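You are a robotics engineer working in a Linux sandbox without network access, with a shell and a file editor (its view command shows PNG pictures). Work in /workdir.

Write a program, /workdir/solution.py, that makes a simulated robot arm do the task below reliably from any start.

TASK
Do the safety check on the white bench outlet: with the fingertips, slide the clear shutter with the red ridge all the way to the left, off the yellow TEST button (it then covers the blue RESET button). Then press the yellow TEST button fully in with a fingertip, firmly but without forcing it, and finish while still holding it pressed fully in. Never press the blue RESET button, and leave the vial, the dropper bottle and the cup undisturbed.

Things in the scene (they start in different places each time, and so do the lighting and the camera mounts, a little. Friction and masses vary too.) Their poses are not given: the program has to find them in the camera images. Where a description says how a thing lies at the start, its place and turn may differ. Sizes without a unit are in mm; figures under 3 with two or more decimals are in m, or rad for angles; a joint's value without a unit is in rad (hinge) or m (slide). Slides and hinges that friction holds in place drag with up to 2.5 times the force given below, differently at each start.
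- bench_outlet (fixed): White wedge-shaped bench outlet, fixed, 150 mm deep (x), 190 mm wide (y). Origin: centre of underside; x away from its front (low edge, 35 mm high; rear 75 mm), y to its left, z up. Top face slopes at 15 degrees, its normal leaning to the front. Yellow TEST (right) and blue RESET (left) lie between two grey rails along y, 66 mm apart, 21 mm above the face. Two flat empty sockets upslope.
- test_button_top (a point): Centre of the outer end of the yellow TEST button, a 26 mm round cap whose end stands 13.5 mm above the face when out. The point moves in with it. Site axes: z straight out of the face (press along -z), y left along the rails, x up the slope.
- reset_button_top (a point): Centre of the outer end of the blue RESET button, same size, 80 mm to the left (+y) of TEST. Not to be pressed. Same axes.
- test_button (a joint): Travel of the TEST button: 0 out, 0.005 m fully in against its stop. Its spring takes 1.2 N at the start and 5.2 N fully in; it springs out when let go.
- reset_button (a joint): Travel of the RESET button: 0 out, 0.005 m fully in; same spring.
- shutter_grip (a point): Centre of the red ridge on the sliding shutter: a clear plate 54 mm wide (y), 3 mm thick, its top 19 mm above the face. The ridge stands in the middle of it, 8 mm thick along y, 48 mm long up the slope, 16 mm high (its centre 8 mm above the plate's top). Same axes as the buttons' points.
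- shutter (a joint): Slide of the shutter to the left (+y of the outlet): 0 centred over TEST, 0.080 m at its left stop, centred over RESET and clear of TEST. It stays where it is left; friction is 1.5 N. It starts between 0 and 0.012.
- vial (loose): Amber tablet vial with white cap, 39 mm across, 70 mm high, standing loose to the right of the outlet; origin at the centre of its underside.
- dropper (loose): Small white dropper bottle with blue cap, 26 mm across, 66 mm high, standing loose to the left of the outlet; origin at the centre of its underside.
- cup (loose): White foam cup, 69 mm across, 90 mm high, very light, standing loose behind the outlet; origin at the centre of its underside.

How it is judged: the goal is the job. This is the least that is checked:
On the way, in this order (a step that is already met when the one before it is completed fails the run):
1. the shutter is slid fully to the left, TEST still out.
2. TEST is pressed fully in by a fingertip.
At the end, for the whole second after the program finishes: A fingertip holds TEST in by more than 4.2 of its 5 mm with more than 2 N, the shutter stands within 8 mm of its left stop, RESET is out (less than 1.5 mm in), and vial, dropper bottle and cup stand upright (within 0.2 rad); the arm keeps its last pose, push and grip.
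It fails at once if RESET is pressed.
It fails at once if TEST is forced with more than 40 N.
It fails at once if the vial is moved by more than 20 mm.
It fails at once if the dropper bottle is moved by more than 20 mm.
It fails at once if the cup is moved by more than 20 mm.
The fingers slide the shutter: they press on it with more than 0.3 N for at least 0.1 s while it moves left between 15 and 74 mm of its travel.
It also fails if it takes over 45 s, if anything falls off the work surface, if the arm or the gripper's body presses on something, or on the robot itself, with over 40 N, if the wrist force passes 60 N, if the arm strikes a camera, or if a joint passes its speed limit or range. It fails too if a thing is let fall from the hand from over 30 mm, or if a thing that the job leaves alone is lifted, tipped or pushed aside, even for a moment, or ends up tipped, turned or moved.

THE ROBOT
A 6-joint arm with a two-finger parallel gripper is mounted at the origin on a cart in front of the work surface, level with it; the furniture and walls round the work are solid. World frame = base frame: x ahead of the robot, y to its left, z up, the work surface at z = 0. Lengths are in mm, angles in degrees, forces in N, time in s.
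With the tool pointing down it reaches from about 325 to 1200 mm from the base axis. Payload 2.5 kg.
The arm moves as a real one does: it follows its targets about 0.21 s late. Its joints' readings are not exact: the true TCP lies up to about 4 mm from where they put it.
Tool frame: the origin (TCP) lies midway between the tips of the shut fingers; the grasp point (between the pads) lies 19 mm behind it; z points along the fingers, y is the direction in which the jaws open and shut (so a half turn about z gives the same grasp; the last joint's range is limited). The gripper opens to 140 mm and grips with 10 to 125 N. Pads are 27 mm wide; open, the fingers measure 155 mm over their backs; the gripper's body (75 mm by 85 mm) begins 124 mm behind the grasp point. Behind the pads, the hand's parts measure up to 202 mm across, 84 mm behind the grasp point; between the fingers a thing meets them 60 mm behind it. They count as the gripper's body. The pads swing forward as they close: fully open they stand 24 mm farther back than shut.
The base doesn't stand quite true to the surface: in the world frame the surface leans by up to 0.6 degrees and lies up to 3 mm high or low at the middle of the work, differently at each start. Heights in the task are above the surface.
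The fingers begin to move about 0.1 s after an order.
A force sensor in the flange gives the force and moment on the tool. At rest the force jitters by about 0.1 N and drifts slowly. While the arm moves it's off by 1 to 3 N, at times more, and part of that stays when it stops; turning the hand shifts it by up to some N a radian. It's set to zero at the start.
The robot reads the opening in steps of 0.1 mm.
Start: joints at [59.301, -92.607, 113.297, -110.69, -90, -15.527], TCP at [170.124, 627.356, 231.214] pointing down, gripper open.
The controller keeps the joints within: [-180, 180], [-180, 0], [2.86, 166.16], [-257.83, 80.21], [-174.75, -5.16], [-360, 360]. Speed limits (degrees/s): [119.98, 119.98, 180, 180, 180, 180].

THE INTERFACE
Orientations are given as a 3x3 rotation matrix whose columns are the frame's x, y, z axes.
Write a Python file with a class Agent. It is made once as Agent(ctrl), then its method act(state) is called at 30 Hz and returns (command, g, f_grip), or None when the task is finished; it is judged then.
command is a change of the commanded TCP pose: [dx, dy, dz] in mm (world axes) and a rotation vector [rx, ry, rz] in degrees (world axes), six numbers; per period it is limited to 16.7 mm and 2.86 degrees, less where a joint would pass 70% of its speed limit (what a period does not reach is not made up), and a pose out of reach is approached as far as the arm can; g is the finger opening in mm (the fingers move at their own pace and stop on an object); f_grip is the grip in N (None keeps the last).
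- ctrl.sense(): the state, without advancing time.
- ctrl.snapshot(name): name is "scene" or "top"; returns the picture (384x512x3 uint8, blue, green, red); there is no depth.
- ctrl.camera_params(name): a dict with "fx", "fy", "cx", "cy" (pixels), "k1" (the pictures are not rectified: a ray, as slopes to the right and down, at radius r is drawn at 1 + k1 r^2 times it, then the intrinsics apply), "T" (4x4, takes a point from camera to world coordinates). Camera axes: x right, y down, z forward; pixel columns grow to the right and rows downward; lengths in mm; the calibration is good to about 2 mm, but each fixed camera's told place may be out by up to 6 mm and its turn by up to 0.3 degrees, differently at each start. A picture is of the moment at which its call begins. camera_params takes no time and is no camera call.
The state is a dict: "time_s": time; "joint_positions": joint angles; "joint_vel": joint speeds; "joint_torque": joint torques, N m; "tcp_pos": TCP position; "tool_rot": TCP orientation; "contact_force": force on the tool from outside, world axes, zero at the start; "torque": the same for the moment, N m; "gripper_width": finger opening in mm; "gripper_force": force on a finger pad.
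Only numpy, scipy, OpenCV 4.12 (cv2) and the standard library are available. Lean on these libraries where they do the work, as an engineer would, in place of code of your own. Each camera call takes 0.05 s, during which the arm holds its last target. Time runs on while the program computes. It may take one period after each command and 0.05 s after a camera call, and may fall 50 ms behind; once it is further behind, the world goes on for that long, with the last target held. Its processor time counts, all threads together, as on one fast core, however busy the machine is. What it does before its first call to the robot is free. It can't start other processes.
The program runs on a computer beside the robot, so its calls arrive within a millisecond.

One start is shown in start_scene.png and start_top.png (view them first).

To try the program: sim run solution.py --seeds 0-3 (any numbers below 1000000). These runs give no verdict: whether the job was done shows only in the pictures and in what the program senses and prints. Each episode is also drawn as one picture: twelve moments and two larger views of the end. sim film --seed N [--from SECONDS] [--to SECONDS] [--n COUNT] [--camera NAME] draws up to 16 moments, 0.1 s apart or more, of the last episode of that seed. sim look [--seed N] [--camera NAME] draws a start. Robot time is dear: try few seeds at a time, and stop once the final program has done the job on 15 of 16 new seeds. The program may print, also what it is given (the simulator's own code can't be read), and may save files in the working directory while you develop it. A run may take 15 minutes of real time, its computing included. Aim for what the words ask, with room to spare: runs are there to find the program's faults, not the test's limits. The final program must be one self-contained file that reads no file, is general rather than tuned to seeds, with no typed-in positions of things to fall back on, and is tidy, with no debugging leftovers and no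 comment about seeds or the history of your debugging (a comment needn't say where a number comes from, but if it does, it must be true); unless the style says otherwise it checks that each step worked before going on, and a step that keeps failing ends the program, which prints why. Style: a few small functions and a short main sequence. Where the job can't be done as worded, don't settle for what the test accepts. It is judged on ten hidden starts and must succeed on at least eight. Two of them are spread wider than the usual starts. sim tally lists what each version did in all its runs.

View /workdir/start_scene.png

View /workdir/start_top.png

```bash
cd /workdir; ls -la; sim --help; sim run --help; sim look --help; sim film --help
```

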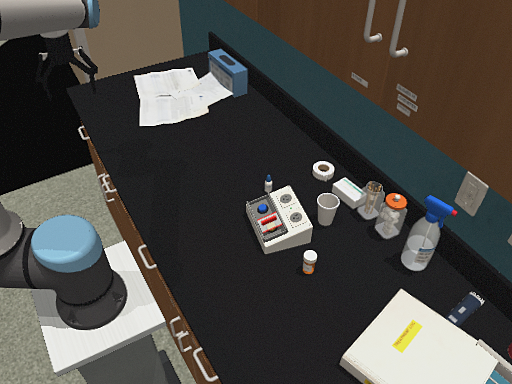

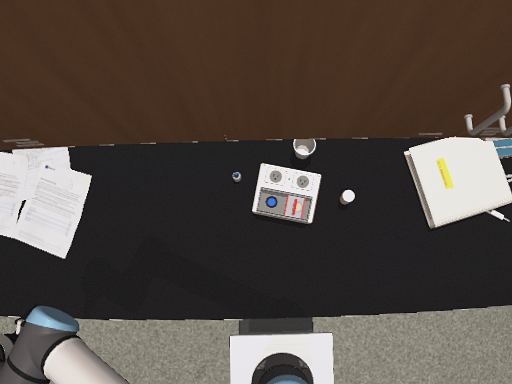

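```text
total 616
drwxr-xr-x  3 agent agent   4096 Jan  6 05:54 .
drwxr-xr-x 23 root  root    4096 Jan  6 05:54 ..
drwxr-xr-x  2 agent agent   4096 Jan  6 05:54 pics
-rw-r--r--  1 agent agent 341673 Jan  1  1970 start_scene.png
-rw-r--r--  1 agent agent 273648 Jan  1  1970 start_top.png
usage: sim [-h] {run,look,film,tally} ...

positional arguments:
  {run,look,film,tally}

options:
  -h, --help            show this help message and exit
usage: sim run [-h] [--seeds SEEDS] [--film] program

positional arguments:
  program

options:
  -h, --help     show this help message and exit
  --seeds SEEDS
  --film
usage: sim look [-h] [--seed SEED] [--camera CAMERA]

options:
  -h, --help       show this help message and exit
  --seed SEED
  --camera CAMERA
usage: sim film [-h] [--seed SEED] [--from START] [--to STOP] [--n N]
                [--camera CAMERA]

options:
  -h, --help       show this help message and exit
  --seed SEED
  --from START
  --to STOP
  --n N
  --camera CAMERA
```

```bash
cd /workdir; mkdir -p dev; cat > probe.py <<'E'
import numpy as np, cv2, pickle, glob
class Agent:
    def __init__(s, ctrl): s.c=ctrl
    def act(s, st):
        n=len(glob.glob('dev/d*.pkl'))
        d={k:(s.c.snapshot(k),s.c.camera_params(k)) for k in('scene','top')}
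        d['st']=st
        d['more']={k:s.c.snapshot(k) for k in('scene','top')}
        pickle.dump(d,open(f'dev/d{n}.pkl','wb'))
        if n==0: print(st,d['scene'][1],d['top'][1])
        return None
E
sim run probe.py --seeds 0-7; ls dev pics; python3 -c "import matplotlib; print(1)"
```

```text
seed 0: ran (1.5 s)
  peaks (forces smoothed over 0.04 s; joint_speed as a share of its limit): {'wrist_N': 0.03, 'joint_speed': 0.0}
  printed:
    {'time_s': 0.0, 'joint_positions': array([  59.30105513,  -92.60719644,  113.29681309, -110.68968934,
            -90.00018119,  -15.52735669]), 'joint_vel': array([ 0.09460502, -0.06380362, -0.15716606, -0.09896867, -0.11958955,
            0.00248379]), 'joint_torque': array([ 4.59541994e-02, -4.01836940e+01, -4.46476157e+01, -4.27857648e+00,
           -9.74792239e-03,  1.25642341e-02]), 'tcp_pos': array([170.12363838, 627.35487926, 231.21228002]), 'tool_rot': array([[ 2.61710614e-01,  9.65146390e-01,  3.36684301e-06],
           [ 9.65146390e-01, -2.61710614e-01, -5.23668337e-07],
           [ 3.75721947e-07,  3.38654594e-06, -1.00000000e+00]]), 'contact_force': array([0., 0., 0.]), 'torque': array([-6.37246636e-05, -8.96626376e-04,  5.42378620e-04]), 'gripper_force': 0.0, 'gripper_width': 139.956} {'fx': 440.9554752432623, 'fy': 440.9554752432623, 'cx': 262.60861352278744, 'cy': 191.72361606388014, 'k1': -0.12118582849810211, 'T': array([[ 8.24101459e-01, -4.10424716e-01,  3.90395106e-01,
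             2.72358805e+01],
           [-5.65753957e-01, -5.62425378e-01,  6.02992665e-01,
            -8.05145312e+02],
           [-2.79149785e-02, -7.17794711e-01, -6.95694981e-01,
             1.02447187e+03],
           [ 0.00000000e+00,  0.00000000e+00,  0.00000000e+00,
             1.00000000e+00]])} {'fx': 432.08444611519394, 'fy': 432.08444611519394, 'cx': 265.7802660938783, 'cy': 199.44505743301482, 'k1': -0.16862400602043678, 'T': array([[ 2.58937466e-03, -9.83427687e-01,  1.81282322e-01,
             3.49315775e+02],
           [-9.99991502e-01, -1.96491225e-03,  3.62420085e-03,
             4.13638453e+01],
           [-3.20793560e-03, -1.81290166e-01, -9.83424417e-01,
             1.36798720e+03],
           [ 0.00000000e+00,  0.00000000e+00,  0.00000000e+00,
             1.00000000e+00]])}
seed 1: ran (1.5 s)
  peaks (forces smoothed over 0.04 s; joint_speed as a share of its limit): {'wrist_N': 0.03, 'joint_speed': 0.0}
  printed:
    {'time_s': 0.0, 'joint_positions': array([  59.3011529 ,  -92.60711767,  113.2966843 , -110.68978308,
            -90.00015615,  -15.52711574]), 'joint_vel': array([-0.05002155,  0.04950511, -0.17388658,  0.00705803,  0.20585942,
            0.16057248]), 'joint_torque': array([-4.10103007e-01, -3.94674410e+01, -4.47945475e+01, -4.29563960e+00,
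            1.66584582e-02,  2.94966658e-02]), 'tcp_pos': array([170.12341391, 627.35690293, 231.2130859 ]), 'tool_rot': array([[ 2.61713026e-01,  9.65145736e-01,  4.27218151e-06],
           [ 9.65145736e-01, -2.61713026e-01,  1.85710092e-06],
           [ 2.91045859e-06,  3.63725027e-06, -1.00000000e+00]]), 'contact_force': array([0., 0., 0.]), 'torque': array([0.01039241, 0.00692787, 0.00391597]), 'gripper_force': 0.0, 'gripper_width': 139.956} {'fx': 440.9554752432623, 'fy': 440.9554752432623, 'cx': 262.60861352278744, 'cy': 191.72361606388014, 'k1': -0.12118582849810211, 'T': array([[ 8.28119500e-01, -3.96950549e-01,  3.95788271e-01,
             5.17702839e+01],
           [-5.60478672e-01, -5.74961626e-01,  5.96056027e-01,
            -7.80480894e+02],
           [-9.04169934e-03, -7.15436504e-01, -6.98619250e-01,
             1.03370458e+03],
           [ 0.00000000e+00,  0.00000000e+00,  0.00000000e+00,
             1.00000000e+00]])} {'fx': 432.08444611519394, 'fy': 432.08444611519394, 'cx': 265.7802660938783, 'cy': 199.44505743301482, 'k1': -0.16862400602043678, 'T': array([[-1.90497674e-02, -9.88641522e-01,  1.49080677e-01,
             3.60128977e+02],
           [-9.99808771e-01,  1.81775900e-02, -7.21088980e-03,
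             3.90327266e+01],
           [ 4.41905765e-03, -1.49189534e-01, -9.88798743e-01,
             1.36241878e+03],
           [ 0.00000000e+00,  0.00000000e+00,  0.00000000e+00,
             1.00000000e+00]])}
seed 2: ran (1.5 s)
  peaks (forces smoothed over 0.04 s; joint_speed as a share of its limit): {'wrist_N': 0.05, 'joint_speed': 0.0}
  printed:
    {'time_s': 0.0, 'joint_positions': array([  59.30127329,  -92.60711047,  113.29674989, -110.68968872,
            -90.00024952,  -15.52704082]), 'joint_vel': array([-0.06079441, -0.08028613,  0.1225251 ,  0.05320724,  0.12125146,
           -0.14903929]), 'joint_torque': array([ 1.64146423e-01, -4.04247369e+01, -4.46091786e+01, -4.27427679e+00,
           -4.46807382e-03, -2.27390695e-02]), 'tcp_pos': array([170.12197236, 627.35590225, 231.21206067]), 'tool_rot': array([[ 2.61712260e-01,  9.65145944e-01,  4.18406072e-06],
           [ 9.65145944e-01, -2.61712260e-01, -1.48339200e-06],
           [-3.36669788e-07,  4.42645111e-06, -1.00000000e+00]]), 'contact_force': array([0., 0., 0.]), 'torque': array([-0.00015954,  0.00150979,  0.00113852]), 'gripper_force': 0.0, 'gripper_width': 139.956} {'fx': 440.9554752432623, 'fy': 440.9554752432623, 'cx': 262.60861352278744, 'cy': 191.72361606388014, 'k1': -0.12118582849810211, 'T': array([[ 8.33243201e-01, -3.84536214e-01,  3.97287890e-01,
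             2.05766036e+01],
           [-5.52906493e-01, -5.80051556e-01,  5.98192780e-01,
            -8.06885201e+02],
           [ 4.20671844e-04, -7.18103121e-01, -6.95936585e-01,
             1.02756487e+03],
           [ 0.00000000e+00,  0.00000000e+00,  0.00000000e+00,
             1.00000000e+00]])} {'fx': 432.08444611519394, 'fy': 432.08444611519394, 'cx': 265.7802660938783, 'cy': 199.44505743301482, 'k1': -0.16862400602043678, 'T': array([[-2.90033321e-02, -9.83492180e-01,  1.78611136e-01,
             3.32683076e+02],
           [-9.99467497e-01,  3.12060066e-02,  9.53454425e-03,
             2.11250327e+01],
           [-1.49508900e-02, -1.78239491e-01, -9.83873546e-01,
             1.38852050e+03],
           [ 0.00000000e+00,  0.00000000e+00,  0.00000000e+00,
             1.00000000e+00]])}
seed 3: ran (1.5 s)
  peaks (forces smoothed over 0.04 s; joint_speed as a share of its limit): {'wrist_N': 0.03, 'joint_speed': 0.0}
  printed:
    {'time_s': 0.0, 'joint_positions': array([  59.30118567,  -92.60712619,  113.29665124, -110.68971523,
            -90.00002795,  -15.52716598]), 'joint_vel': array([-0.09594316,  0.09292416,  0.00444401,  0.12389076, -0.04492652,
           -0.09192707]), 'joint_torque': array([ 5.19809812e-01, -4.05293495e+01, -4.46022979e+01, -4.23645568e+00,
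            3.16496456e-02, -4.70842602e-03]), 'tcp_pos': array([170.12230553, 627.35731743, 231.21341439]), 'tool_rot': array([[ 2.61711628e-01,  9.65146115e-01,  2.11399633e-06],
           [ 9.65146115e-01, -2.61711628e-01,  2.60515420e-06],
           [ 3.06761188e-06,  1.35851620e-06, -1.00000000e+00]]), 'contact_force': array([0., 0., 0.]), 'torque': array([-0.00818137,  0.00128143,  0.00623686]), 'gripper_force': 0.0, 'gripper_width': 139.956} {'fx': 440.9554752432623, 'fy': 440.9554752432623, 'cx': 262.60861352278744, 'cy': 191.72361606388014, 'k1': -0.12118582849810211, 'T': array([[ 8.49175295e-01, -3.48125738e-01,  3.97126918e-01,
             2.16833399e+01],
           [-5.27427352e-01, -5.97295910e-01,  6.04200285e-01,
            -7.91030911e+02],
           [ 2.68646134e-02, -7.22527554e-01, -6.90819967e-01,
             1.02900247e+03],
           [ 0.00000000e+00,  0.00000000e+00,  0.00000000e+00,
             1.00000000e+00]])} {'fx': 432.08444611519394, 'fy': 432.08444611519394, 'cx': 265.7802660938783, 'cy': 199.44505743301482, 'k1': -0.16862400602043678, 'T': array([[-1.22821170e-02, -9.84648286e-01,  1.74117498e-01,
             3.36656729e+02],
           [-9.99894188e-01,  1.34515687e-02,  5.53790821e-03,
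             2.63571751e+01],
           [-7.79504532e-03, -1.74031057e-01, -9.84709312e-01,
             1.37980844e+03],
           [ 0.00000000e+00,  0.00000000e+00,  0.00000000e+00,
             1.00000000e+00]])}
seed 4: ran (1.5 s)
  peaks (forces smoothed over 0.04 s; joint_speed as a share of its limit): {'wrist_N': 0.03, 'joint_speed': 0.0}
seed 5: ran (1.5 s)
  peaks (forces smoothed over 0.04 s; joint_speed as a share of its limit): {'wrist_N': 0.03, 'joint_speed': 0.0}
seed 6: ran (1.5 s)
  peaks (forces smoothed over 0.04 s; joint_speed as a share of its limit): {'wrist_N': 0.03, 'joint_speed': 0.0}
seed 7: ran (1.5 s)
  peaks (forces smoothed over 0.04 s; joint_speed as a share of its limit): {'wrist_N': 0.04, 'joint_speed': 0.0}
8 run
dev:
d0.pkl
d1.pkl

pics:
Traceback (most recent call last):
  File "<string>", line 1, in <module>
    import matplotlib; print(1)
    ^^^^^^^^^^^^^^^^^
ModuleNotFoundError: No module named 'matplotlib'
```

```bash
cd /workdir; rm dev/*; sed -i "s/n=len(glob.*/n=int(abs(s.c.camera_params('top')['T'][0,3])*1000)/; s/if n==0: print.*/print(n)/" probe.py; sim run probe.py --seeds 0-11 | grep -v -e peaks -e printed | paste - -; ls dev pics; sim look --seed 1
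cat > dev/m.py <<'E'
import pickle,glob,cv2,numpy as np
for k in('scene','top'):
    ims=[pickle.load(open(f,'rb'))[k][0] for f in sorted(glob.glob('dev/d*.pkl'))]
    cv2.imwrite(f'dev/{k}.png',np.vstack([np.hstack(ims[i:i+4]) for i in(0,4,8)]))
E
python3 dev/m.py
```

View /workdir/dev/scene.png

View /workdir/dev/top.png

```text
seed 0: ran (1.5 s)	    349315
seed 1: ran (1.5 s)	    360128
seed 2: ran (1.5 s)	    332683
seed 3: ran (1.5 s)	    336656
seed 4: ran (1.5 s)	    359028
seed 5: ran (1.5 s)	    325723
seed 6: ran (1.5 s)	    343155
seed 7: ran (1.5 s)	    343812
seed 8: ran (1.5 s)	    329136
seed 9: ran (1.5 s)	    332377
seed 10: ran (1.5 s)	    347544
seed 11: ran (1.5 s)	    321103
12 run	
dev:
d321103.pkl
d325723.pkl
d329136.pkl
d332377.pkl
d332683.pkl
d336656.pkl
d343155.pkl
d343812.pkl
d347544.pkl
d349315.pkl
d359028.pkl
d360128.pkl

pics:
picture: /workdir/pics/look_1.png
```

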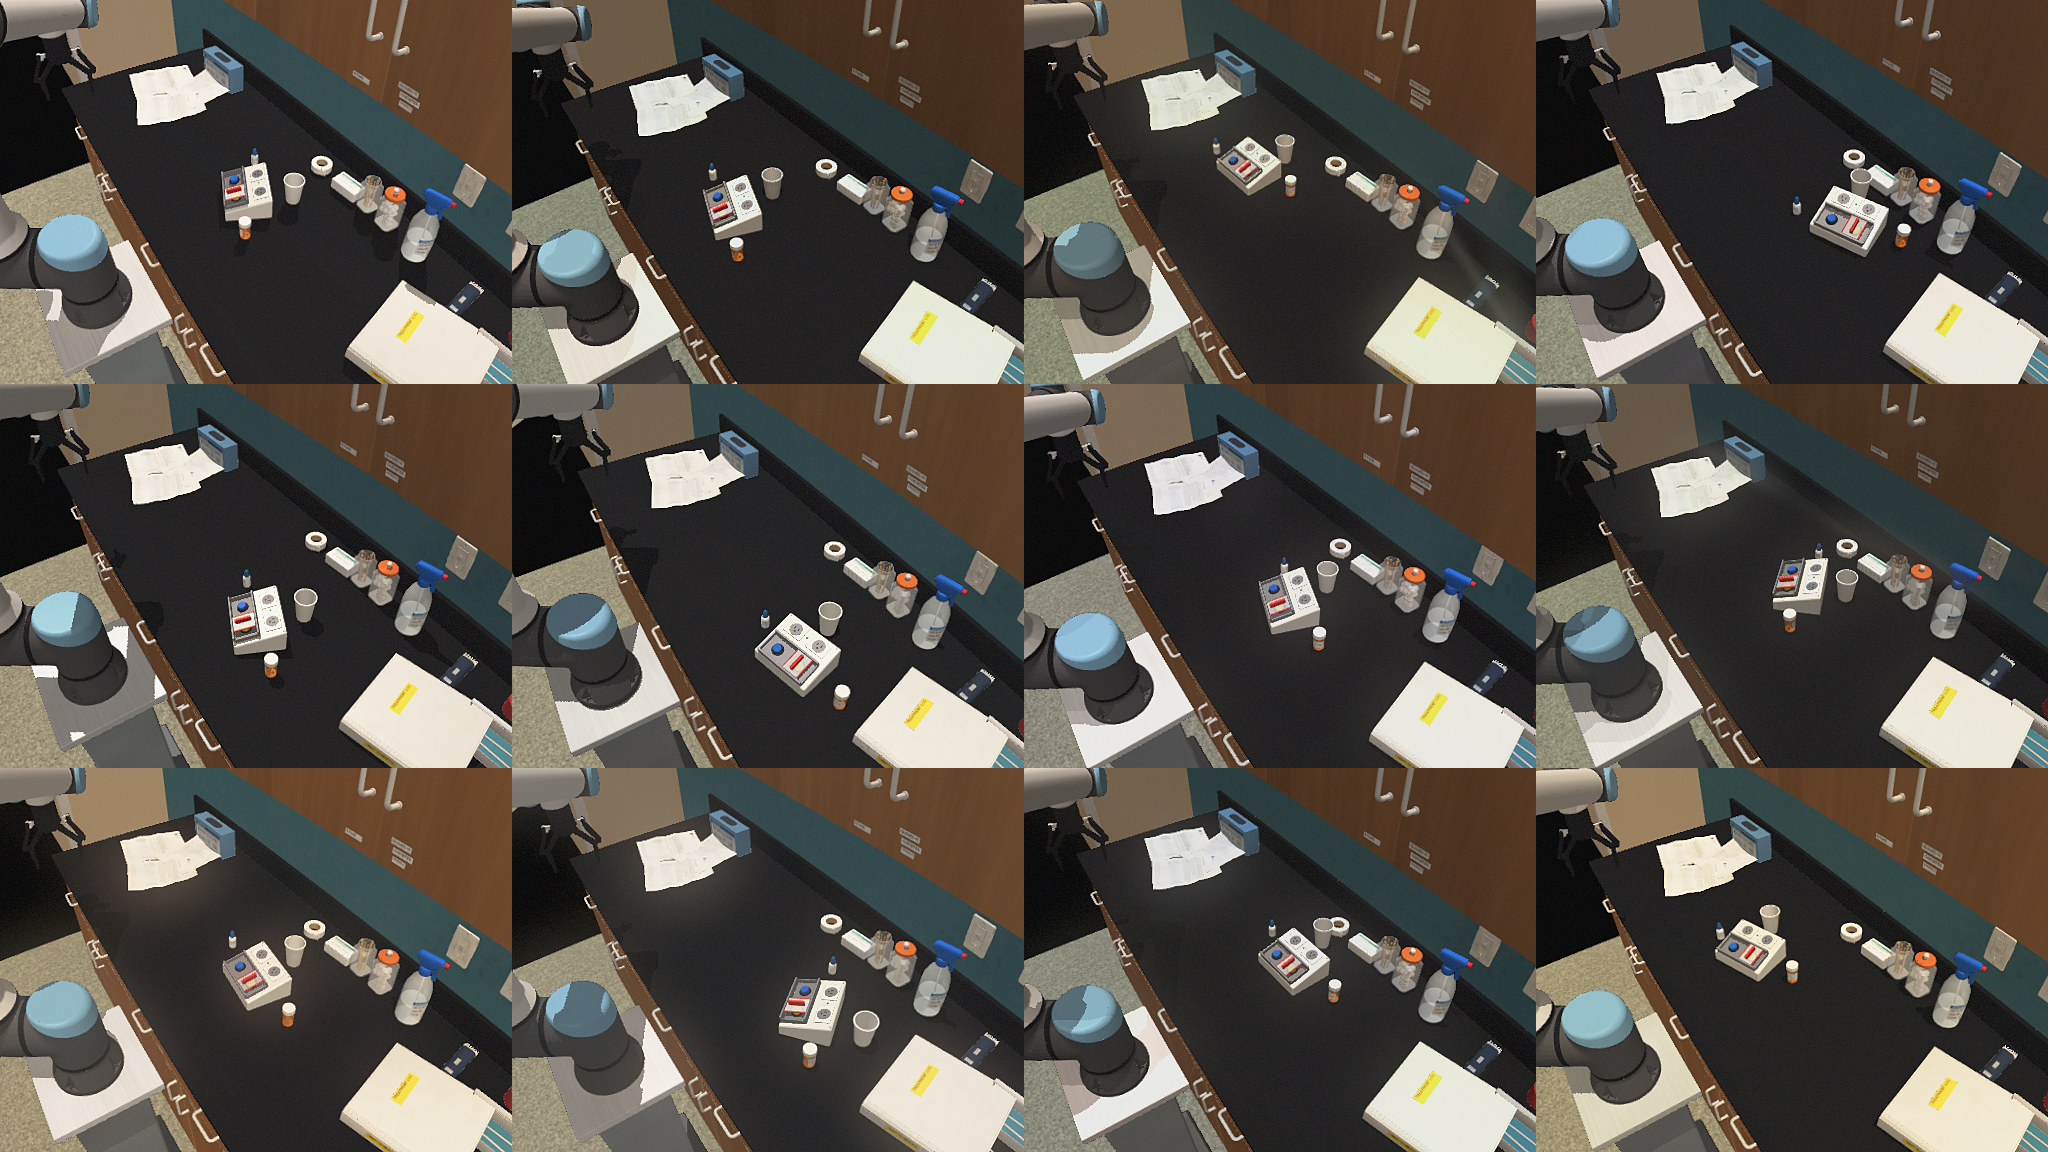

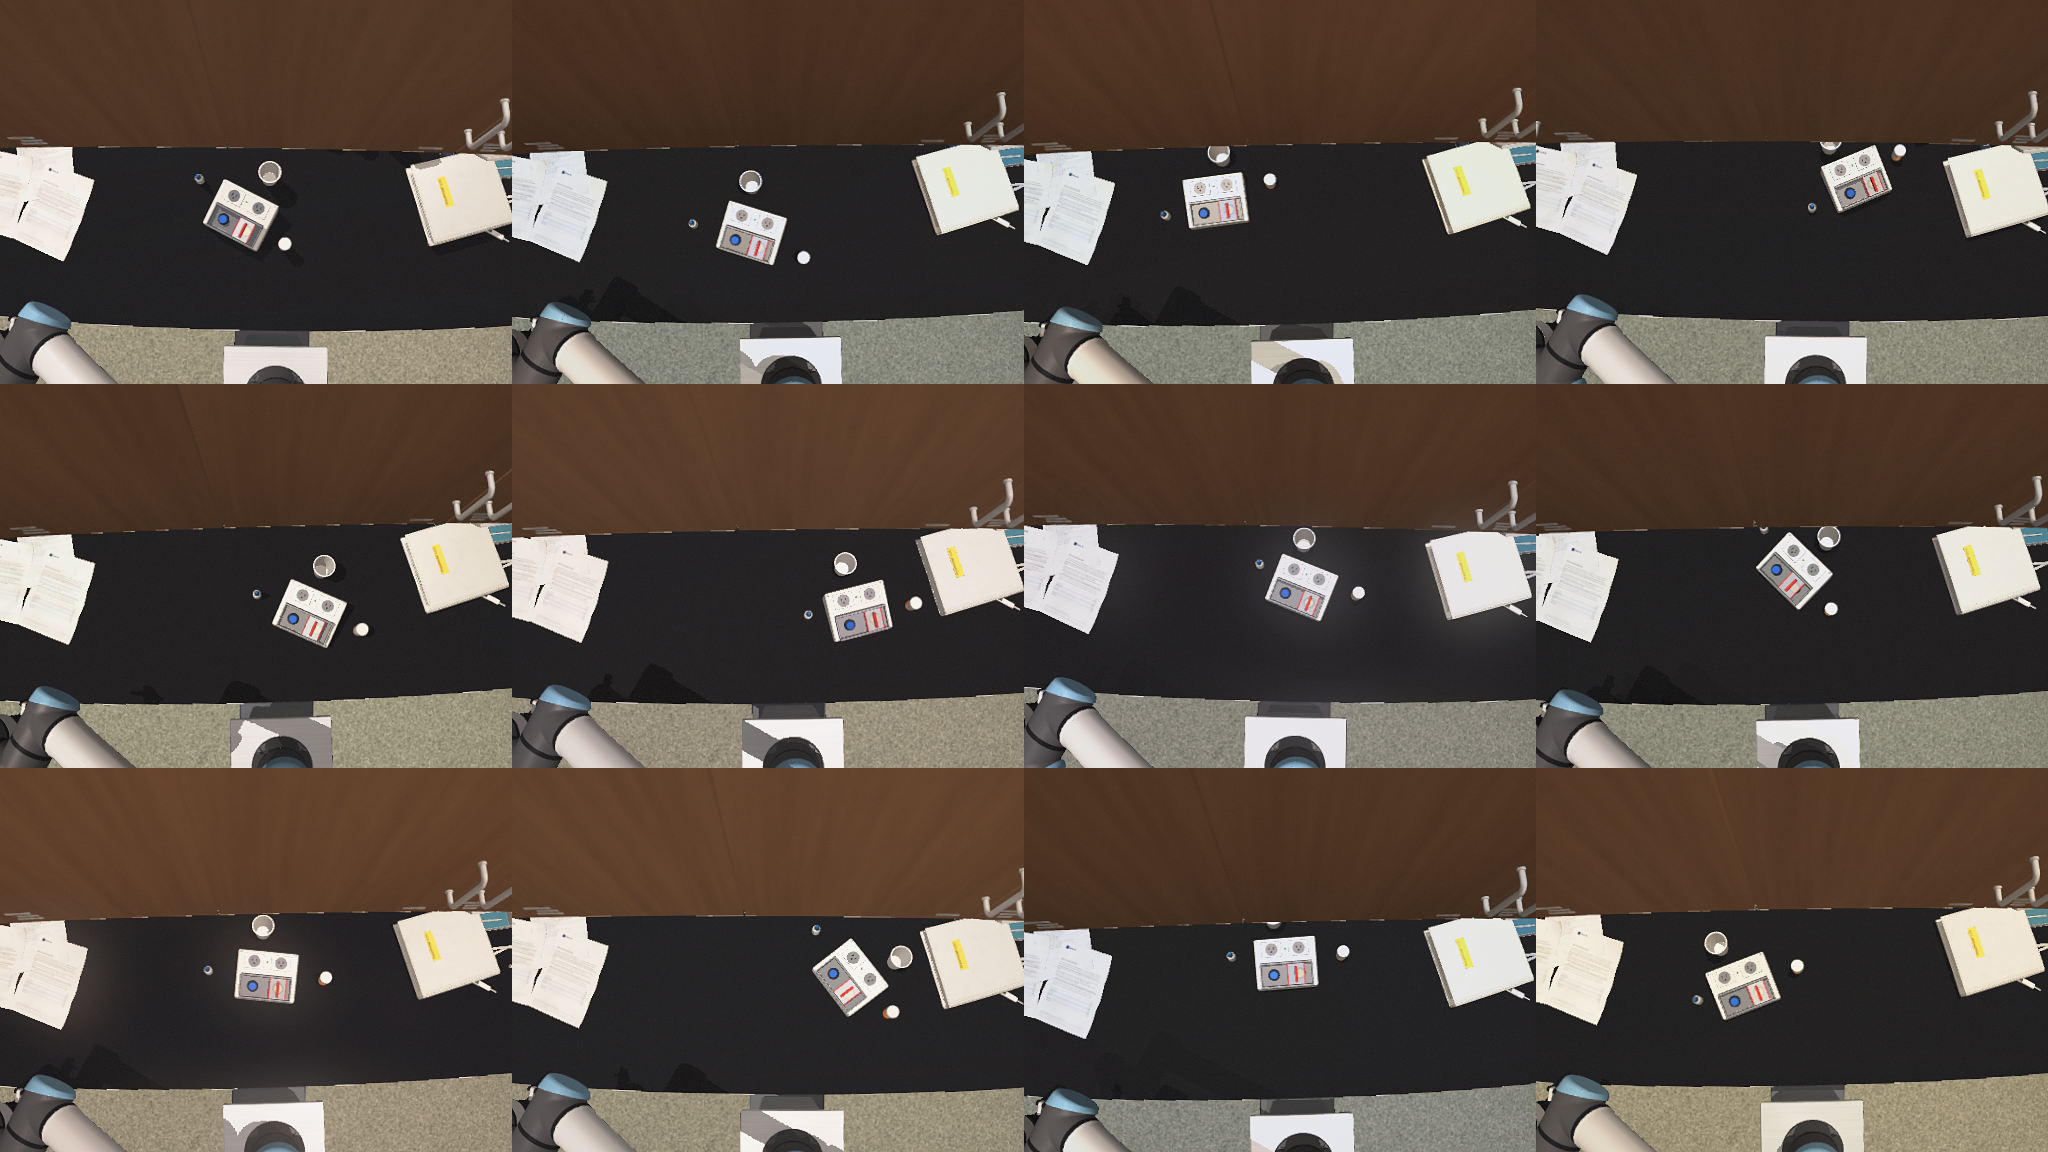

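```bash
cd /workdir; cat > dev/z.py <<'E'
import pickle,glob,cv2,numpy as np
C={'scene':[(248,192),(220,207),(225,165),(313,220),(257,236),(286,268),(266,216),(264,202),(257,208),(300,242),(270,192),(214,182)],
'top':[(241,215),(240,232),(192,200),(320,179),(310,229),(346,227),(278,203),(258,187),(267,208),(338,209),(262,195),(207,218)]}
for k in C:
    ims=[pickle.load(open(f,'rb'))[k][0] for f in sorted(glob.glob('dev/d*.pkl'))]
    ims=[cv2.resize(i[y-45:y+45,x-45:x+45],None,fx=5.5,fy=5.5,interpolation=cv2.INTER_CUBIC) for i,(x,y) in zip(ims,C[k])]
    cv2.imwrite(f'dev/{k}.png',np.vstack([np.hstack(ims[i:i+4]) for i in(0,4,8)]))
E
python3 dev/z.py
```

View /workdir/dev/scene.png

View /workdir/dev/top.png

View /workdir/pics/look_1.png

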